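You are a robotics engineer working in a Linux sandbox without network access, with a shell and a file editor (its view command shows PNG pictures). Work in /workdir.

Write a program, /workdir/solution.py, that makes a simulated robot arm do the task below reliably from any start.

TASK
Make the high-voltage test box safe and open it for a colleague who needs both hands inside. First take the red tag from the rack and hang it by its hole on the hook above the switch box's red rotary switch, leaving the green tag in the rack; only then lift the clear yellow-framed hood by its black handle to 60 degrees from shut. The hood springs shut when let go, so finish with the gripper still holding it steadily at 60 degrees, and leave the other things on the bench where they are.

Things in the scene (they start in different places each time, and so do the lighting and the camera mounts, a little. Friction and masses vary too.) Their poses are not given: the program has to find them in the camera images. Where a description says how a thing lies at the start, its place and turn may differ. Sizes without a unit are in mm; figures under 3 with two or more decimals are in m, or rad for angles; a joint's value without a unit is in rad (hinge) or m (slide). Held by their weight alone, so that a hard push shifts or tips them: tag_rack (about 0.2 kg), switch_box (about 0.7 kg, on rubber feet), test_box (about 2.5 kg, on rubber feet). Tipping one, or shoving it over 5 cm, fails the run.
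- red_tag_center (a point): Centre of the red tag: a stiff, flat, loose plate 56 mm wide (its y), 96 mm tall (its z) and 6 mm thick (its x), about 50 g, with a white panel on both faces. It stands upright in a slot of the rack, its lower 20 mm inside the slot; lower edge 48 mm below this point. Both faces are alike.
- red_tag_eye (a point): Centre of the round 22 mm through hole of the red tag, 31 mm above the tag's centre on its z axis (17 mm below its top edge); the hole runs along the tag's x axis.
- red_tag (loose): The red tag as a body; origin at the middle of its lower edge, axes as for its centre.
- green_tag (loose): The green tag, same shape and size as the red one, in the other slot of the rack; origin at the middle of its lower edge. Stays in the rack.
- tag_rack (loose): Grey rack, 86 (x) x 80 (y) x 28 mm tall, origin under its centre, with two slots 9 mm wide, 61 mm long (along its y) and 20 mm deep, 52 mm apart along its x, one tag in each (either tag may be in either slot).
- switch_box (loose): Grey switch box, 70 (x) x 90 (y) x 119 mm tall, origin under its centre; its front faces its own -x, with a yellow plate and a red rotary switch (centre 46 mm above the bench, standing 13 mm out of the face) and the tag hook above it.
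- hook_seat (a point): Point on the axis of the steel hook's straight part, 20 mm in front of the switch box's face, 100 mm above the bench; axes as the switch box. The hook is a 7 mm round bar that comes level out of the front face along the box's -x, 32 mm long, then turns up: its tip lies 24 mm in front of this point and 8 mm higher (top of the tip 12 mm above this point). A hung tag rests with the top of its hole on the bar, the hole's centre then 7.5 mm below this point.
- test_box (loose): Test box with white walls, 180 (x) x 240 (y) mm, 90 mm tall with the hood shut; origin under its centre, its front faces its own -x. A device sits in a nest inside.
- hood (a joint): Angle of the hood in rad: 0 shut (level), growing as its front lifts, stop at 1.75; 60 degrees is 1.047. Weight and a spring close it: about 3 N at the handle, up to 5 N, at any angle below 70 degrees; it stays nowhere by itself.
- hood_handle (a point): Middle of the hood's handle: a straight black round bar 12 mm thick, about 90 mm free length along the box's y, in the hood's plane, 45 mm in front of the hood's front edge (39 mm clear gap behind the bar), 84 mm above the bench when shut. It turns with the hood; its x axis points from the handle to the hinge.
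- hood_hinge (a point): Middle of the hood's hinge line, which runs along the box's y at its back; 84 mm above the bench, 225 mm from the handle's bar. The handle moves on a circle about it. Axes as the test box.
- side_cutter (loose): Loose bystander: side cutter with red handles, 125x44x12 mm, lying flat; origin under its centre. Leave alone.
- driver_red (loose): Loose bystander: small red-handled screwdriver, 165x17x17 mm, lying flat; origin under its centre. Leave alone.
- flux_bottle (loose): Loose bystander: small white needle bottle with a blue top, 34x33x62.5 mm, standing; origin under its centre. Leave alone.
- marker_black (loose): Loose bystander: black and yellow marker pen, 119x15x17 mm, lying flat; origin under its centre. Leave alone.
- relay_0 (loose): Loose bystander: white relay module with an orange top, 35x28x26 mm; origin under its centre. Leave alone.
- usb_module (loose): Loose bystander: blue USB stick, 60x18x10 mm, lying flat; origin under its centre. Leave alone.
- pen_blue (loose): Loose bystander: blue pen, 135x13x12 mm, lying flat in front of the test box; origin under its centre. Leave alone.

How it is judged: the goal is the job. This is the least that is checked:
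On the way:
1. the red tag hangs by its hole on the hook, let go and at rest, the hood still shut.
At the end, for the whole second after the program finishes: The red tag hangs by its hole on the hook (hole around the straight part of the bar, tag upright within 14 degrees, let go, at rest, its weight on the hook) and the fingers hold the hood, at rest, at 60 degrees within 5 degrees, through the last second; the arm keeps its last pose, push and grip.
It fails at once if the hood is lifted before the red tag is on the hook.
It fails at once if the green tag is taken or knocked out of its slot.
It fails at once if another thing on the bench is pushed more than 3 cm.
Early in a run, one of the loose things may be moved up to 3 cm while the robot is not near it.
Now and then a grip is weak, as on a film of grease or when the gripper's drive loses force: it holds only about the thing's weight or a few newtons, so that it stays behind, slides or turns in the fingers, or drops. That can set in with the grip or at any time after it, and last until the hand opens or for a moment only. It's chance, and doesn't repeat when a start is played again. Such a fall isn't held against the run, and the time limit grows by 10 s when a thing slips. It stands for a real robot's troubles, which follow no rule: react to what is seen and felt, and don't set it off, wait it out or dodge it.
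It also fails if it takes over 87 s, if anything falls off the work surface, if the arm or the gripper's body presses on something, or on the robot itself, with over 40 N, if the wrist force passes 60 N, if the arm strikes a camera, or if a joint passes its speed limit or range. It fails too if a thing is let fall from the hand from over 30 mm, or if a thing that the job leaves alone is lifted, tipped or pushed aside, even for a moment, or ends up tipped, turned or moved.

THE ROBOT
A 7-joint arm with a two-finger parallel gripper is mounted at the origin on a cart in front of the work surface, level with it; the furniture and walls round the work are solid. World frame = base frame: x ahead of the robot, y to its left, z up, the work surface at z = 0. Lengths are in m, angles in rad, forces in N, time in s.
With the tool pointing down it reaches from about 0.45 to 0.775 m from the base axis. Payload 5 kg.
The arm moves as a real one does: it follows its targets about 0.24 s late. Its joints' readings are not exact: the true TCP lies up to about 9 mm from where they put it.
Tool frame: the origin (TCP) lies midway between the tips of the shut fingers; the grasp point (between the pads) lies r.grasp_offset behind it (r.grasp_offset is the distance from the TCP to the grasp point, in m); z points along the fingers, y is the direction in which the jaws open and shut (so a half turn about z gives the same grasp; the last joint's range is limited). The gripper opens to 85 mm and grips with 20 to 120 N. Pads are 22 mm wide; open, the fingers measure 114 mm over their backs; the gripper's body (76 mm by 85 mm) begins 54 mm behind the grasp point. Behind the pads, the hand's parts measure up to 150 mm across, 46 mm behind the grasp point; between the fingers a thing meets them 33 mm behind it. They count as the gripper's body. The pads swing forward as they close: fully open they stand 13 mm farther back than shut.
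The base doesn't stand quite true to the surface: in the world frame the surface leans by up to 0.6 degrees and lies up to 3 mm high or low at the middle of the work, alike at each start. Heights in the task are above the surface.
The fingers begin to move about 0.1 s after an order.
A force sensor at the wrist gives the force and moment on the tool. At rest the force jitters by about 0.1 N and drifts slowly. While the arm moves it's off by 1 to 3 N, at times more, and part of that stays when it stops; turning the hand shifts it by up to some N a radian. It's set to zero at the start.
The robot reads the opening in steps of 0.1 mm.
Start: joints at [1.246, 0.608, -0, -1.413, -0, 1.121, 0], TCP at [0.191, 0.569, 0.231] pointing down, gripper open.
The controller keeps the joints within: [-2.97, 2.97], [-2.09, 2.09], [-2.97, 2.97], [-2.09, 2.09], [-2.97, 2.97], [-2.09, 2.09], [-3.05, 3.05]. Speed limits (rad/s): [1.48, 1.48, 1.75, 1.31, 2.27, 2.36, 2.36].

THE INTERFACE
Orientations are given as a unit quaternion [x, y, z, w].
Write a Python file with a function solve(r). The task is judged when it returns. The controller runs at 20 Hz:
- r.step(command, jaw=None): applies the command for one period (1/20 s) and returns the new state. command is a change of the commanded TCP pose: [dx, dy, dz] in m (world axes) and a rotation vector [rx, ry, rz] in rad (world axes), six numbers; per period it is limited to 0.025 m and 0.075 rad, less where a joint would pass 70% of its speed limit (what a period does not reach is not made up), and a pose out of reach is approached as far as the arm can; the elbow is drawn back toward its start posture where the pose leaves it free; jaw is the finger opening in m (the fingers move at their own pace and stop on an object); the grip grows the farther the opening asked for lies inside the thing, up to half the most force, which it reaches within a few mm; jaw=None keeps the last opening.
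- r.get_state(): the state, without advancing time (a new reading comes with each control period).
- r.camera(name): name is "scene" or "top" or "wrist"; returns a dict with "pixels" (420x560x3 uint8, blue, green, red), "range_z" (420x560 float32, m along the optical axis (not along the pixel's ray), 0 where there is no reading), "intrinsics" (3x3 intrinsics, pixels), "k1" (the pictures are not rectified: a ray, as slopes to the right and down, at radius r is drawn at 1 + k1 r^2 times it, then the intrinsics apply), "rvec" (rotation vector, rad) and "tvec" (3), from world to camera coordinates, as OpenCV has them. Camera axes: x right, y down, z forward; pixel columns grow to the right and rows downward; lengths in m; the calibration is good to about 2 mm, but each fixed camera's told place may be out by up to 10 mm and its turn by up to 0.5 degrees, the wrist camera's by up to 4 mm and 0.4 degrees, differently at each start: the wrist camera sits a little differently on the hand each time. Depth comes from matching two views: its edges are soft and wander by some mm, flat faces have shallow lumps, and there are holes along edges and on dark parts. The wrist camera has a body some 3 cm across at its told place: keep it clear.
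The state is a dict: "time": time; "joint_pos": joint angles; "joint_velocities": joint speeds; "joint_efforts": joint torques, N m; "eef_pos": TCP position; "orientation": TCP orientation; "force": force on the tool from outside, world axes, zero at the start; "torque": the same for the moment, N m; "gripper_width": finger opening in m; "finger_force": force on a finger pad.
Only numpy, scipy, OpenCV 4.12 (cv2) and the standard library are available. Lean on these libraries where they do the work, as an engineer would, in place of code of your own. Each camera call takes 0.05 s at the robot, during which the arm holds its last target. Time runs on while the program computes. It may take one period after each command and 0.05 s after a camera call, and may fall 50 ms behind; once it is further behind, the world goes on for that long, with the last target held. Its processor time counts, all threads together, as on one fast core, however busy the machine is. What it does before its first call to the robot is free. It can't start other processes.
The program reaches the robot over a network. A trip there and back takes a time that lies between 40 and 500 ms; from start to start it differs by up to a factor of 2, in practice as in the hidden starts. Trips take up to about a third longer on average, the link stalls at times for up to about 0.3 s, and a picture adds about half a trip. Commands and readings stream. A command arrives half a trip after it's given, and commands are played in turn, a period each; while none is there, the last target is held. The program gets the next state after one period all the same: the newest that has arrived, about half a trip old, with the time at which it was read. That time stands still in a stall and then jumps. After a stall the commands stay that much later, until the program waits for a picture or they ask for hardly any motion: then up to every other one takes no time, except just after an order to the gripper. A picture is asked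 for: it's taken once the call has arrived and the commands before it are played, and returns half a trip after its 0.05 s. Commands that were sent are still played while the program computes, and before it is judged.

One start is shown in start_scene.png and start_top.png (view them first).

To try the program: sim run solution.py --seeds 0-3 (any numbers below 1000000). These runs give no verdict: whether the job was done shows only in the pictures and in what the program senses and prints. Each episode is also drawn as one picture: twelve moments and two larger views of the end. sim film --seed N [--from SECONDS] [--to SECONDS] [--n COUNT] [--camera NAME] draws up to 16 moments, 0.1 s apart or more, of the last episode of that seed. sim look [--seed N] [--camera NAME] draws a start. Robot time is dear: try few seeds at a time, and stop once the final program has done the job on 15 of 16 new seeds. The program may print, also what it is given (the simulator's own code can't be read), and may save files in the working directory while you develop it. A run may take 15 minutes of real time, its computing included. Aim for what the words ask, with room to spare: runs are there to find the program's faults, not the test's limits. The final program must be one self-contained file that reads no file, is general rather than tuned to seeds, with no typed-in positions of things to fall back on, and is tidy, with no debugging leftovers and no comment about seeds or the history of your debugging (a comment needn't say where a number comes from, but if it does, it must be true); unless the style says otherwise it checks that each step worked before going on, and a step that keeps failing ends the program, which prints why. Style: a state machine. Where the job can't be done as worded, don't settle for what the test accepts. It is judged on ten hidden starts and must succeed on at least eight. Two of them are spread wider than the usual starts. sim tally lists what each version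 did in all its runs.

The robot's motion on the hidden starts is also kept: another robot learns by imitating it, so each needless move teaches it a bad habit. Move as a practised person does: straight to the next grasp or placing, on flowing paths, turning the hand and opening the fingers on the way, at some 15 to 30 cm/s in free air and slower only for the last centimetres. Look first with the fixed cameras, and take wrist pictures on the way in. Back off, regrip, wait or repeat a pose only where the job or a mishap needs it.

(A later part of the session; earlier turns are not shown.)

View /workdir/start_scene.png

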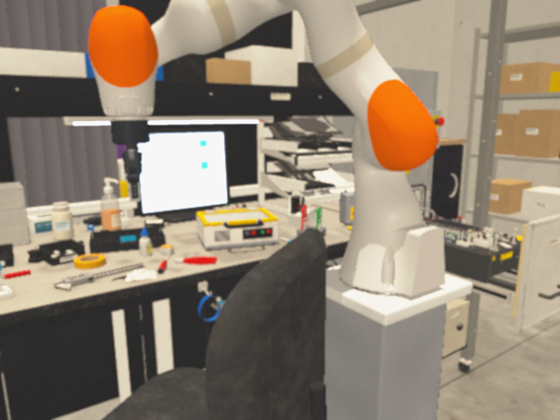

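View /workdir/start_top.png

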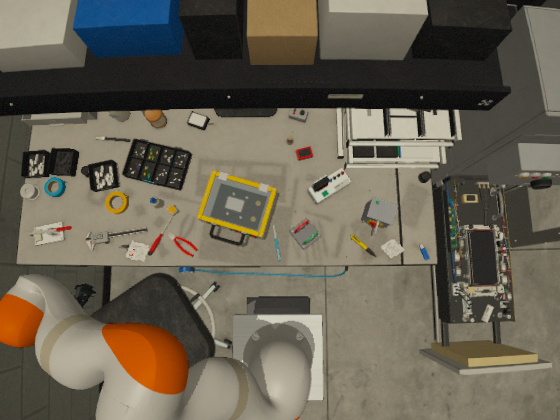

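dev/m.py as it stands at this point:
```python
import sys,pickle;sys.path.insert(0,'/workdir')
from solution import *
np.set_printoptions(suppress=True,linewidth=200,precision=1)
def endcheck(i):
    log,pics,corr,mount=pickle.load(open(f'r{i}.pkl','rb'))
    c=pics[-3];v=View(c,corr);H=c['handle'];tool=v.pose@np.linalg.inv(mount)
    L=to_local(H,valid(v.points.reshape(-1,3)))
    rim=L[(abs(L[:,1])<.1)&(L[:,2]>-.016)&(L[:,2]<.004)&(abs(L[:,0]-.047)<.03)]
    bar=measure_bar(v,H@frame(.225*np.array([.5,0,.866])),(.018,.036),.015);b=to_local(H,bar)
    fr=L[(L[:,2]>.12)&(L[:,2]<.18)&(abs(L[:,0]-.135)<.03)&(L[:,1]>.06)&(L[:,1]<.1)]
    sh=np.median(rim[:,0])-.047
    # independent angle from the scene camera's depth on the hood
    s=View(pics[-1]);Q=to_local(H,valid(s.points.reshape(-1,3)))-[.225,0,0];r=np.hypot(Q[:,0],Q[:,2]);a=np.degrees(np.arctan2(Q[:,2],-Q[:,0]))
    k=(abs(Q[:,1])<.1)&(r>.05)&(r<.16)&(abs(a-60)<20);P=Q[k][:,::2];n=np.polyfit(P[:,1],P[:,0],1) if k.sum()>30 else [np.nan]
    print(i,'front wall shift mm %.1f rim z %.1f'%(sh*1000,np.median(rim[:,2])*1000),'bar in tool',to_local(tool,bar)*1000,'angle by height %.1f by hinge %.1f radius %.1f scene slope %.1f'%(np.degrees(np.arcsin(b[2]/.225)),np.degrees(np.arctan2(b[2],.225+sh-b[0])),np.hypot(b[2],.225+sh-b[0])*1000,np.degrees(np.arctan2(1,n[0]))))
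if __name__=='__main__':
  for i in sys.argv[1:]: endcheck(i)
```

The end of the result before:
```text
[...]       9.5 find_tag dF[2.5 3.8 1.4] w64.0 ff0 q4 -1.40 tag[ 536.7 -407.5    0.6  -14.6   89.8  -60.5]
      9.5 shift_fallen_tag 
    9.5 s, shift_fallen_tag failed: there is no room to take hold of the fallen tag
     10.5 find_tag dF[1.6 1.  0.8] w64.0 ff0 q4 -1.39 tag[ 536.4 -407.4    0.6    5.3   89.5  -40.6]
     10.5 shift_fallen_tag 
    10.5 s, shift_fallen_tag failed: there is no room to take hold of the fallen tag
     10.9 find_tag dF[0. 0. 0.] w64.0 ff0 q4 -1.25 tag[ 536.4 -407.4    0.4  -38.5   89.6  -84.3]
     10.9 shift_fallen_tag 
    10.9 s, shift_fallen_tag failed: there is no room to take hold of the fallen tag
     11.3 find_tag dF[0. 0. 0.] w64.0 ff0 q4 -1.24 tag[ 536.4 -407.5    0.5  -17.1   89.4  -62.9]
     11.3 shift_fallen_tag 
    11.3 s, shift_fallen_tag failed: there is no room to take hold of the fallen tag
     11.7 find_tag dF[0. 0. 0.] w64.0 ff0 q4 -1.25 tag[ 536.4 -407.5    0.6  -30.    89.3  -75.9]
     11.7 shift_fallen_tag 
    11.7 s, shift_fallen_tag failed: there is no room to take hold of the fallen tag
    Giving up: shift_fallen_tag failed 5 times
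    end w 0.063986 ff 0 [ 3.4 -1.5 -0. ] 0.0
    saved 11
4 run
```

```bash
cd /workdir/dev; cat > t5.py <<'E'
from m import *
rows=[]
for f in sys.argv[1:]:
  log,pics,corr,mount=pickle.load(open(f,'rb'));top=[p for p in pics if p['cam']=='top' and p['name']=='survey'][0];v=View(top);O=Overview(v,heights_above_bench(v));ims=[]
  for c in [p for p in pics if p['name']=='find_tag'][:2]:
    v=View(c,corr);T=measure_fallen_tag(v,c['tag']);C=Clutter(v,v.pose@np.linalg.inv(mount),T,O)
    im=(255*(v.bgr/255)**.7).astype('u1')
    for p in v.project(to_world(T,np.vstack([TAG_RIM,[[0,0,0]]]))): cv2.circle(im,tuple(p.round().astype(int)),2,(255,255,0),-1)
    m=np.full((420,420,3),255,'u1');px=lambda p:(int(210-(p[1]-T[1,3])*1000),int(210-(p[0]-T[0,3])*1000))
    D=C.tree.data;D=D[np.argsort(D[:,2])];cm=cv2.applyColorMap(np.clip(D[:,2]/.15*255,0,255).astype('u1')[:,None],cv2.COLORMAP_TURBO)[:,0]
    for p,k in zip(D,cm): cv2.circle(m,px(p),1,tuple(map(int,k)),-1)
    for p in to_world(T,np.vstack([TAG_RIM,[[0,0,0]]])): cv2.circle(m,px(p),2,(255,0,255),-1)
    g=hanging_grasp(T,C);txt='hang' if g is not None else ''
    try:
        if g is None: g,sd=shifting_grasps(T,C);txt='shift';cv2.circle(m,px(sd[:3,3]),6,(0,0,0),-1)
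    except StepFailed: txt='none'
    if g is not None:
        for p,r in zip(to_world(g,HAND_SPHERES[:,:3]),HAND_SPHERES[:,3]): cv2.circle(m,px(p),int(r*1000),(0,0,0),1)
    cv2.putText(m,f+' '+txt,(5,20),0,.7,(0,0,255),2)
    TT=T if T[2,0]<0 else T@frame(yaw=np.pi)
    for al in(-.005,-.031,-.06):
        g=edge_grasp(TT,al,-np.pi/2,0);print(f,al,np.degrees(to_polar(g)[3]).round(),reachable(g),(C.tree.query(to_world(g,HAND_SPHERES[:,:3]))[0]-HAND_SPHERES[:,3])*1000)
    ims+=[im,m]
  rows.append(np.hstack((ims*2)[:4]))
cv2.imwrite('all.png',np.vstack(rows))
E
python3 t5.py r10.pkl r11.pkl r12.pkl r13.pkl r14.pkl
```

View /workdir/dev/all.png

```text
r10.pkl -0.005 94.0 True [12.3 13.4 32.9  3.2 11.3 32.2 35.2 51.6 68.1 86.5 22.7]
r10.pkl -0.031 97.0 True [27.2 27.6 37.  -7.5  8.1 34.9 55.8 55.8 69.8 87.7 33. ]
r10.pkl -0.06 100.0 True [49.2 49.7 52.9 -2.8  9.6 36.7 59.9 65.3 77.6 93.2 52.8]
r10.pkl -0.005 -82.0 True [-6.6  6.8 35.1 29.3 30.  42.5 33.8 33.3 49.2 71.1 28.2]
r10.pkl -0.031 -85.0 True [-1.1  9.1 36.2 14.3 15.5 34.2 43.3 54.8 67.9 83.8 32.9]
r10.pkl -0.06 -87.0 True [25.2 29.5 21.5 -3.8  5.7 28.2 15.6 31.8 63.9 91.8 48.9]
r11.pkl -0.005 84.0 True [19.2 17.1 15.9 25.7 32.  31.8 20.1 31.2 61.8 79.7 34. ]
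r11.pkl -0.031 87.0 True [38.4 39.8 41.2 23.3 20.9  7.  -3.8 12.  50.2 83.  24.7]
r11.pkl -0.06 89.0 True [ 24.2  23.6  20.2  -4.5  -6.2 -19.1 -30.1  -4.   41.7  77.9  27.3]
r11.pkl -0.005 84.0 True [19.7 16.8 17.4 31.8 37.9 31.9 18.6 18.4 39.8 66.1 33.2]
r11.pkl -0.031 87.0 True [26.3 22.1 15.  22.9 19.7  7.  -4.7 -1.4 27.6 58.9 23.7]
r11.pkl -0.06 89.0 True [  5.3  -3.7  -4.5  -3.2  -6.1 -19.9 -30.3 -13.1  21.9  55.7  26.7]
r12.pkl -0.005 -109.0 True [ 45.7  44.2  35.8  44.7  44.   44.9  10.2  23.4  56.6  83.6 -17.7]
r12.pkl -0.031 -112.0 True [62.8 60.8 55.3 43.6 39.5 30.3 34.8 44.6 70.8 63.5 -6.8]
r12.pkl -0.06 -114.0 True [34.2 32.  27.9 34.4 29.8 22.1 32.2 60.4 70.1 41.4 11.6]
r12.pkl -0.005 68.0 True [25.3 20.   5.8 24.4 31.4 51.  12.3 12.2 35.1 62.6 22.8]
r12.pkl -0.031 71.0 True [ 15.9   6.5 -12.1  39.4  37.5  27.    7.    7.3  32.   61.   45.8]
r12.pkl -0.06 73.0 True [ 25.2  23.2  10.1  16.4  12.8  -1.5 -18.6  -7.1  31.1  63.7  29.5]
r13.pkl -0.005 -87.0 True [ 3.8  4.6  1.5 25.1 32.6 56.1 33.3 60.9 85.3 93.2 58.6]
r13.pkl -0.031 -90.0 True [ 22.   18.3  15.2  34.6  41.7  57.6  41.7  64.6  90.  100.7  61.2]
r13.pkl -0.06 -93.0 True [ 24.   34.3  33.2  11.1  24.7  43.8  23.4  56.5  97.4 102.3  55.4]
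r13.pkl -0.005 90.0 True [ 36.3  40.4  25.3  32.5  27.   17.1  35.2  49.2  77.9 103.6  37.4]
r13.pkl -0.031 93.0 True [45.4 41.2 22.4 11.6  5.9  4.1 31.9 42.2 66.4 91.3 44. ]
r13.pkl -0.06 96.0 True [20.1 20.5 18.3  1.8  1.3 -0.2 10.9 18.6 50.7 81.1 59.4]
r14.pkl -0.005 127.0 True [ 9.8 22.3 13.7 26.4 33.  52.5 10.5 25.8 59.9 90.1 56.1]
r14.pkl -0.031 129.0 True [  5.9  21.8   9.8  40.5  36.4  27.  -14.2   7.7  48.9  82.9  73.3]
r14.pkl -0.06 131.0 True [  3.2   0.3  -7.   13.4   7.9  -0.1 -40.4  -4.5  42.2  78.7  52.6]
r14.pkl -0.005 -51.0 True [ 37.7  35.2  26.9  24.6  21.7  11.1 -17.1   5.6  44.2  75.7 -10.1]
r14.pkl -0.031 -53.0 True [ 59.7  60.1  51.3  10.2  21.9  34.2   7.8  22.6  58.   84.9 -15. ]
r14.pkl -0.06 -55.0 True [47.3 55.2 76.1  2.8 18.8 46.5 34.6 46.4 73.8 98.5 -0.6]
```

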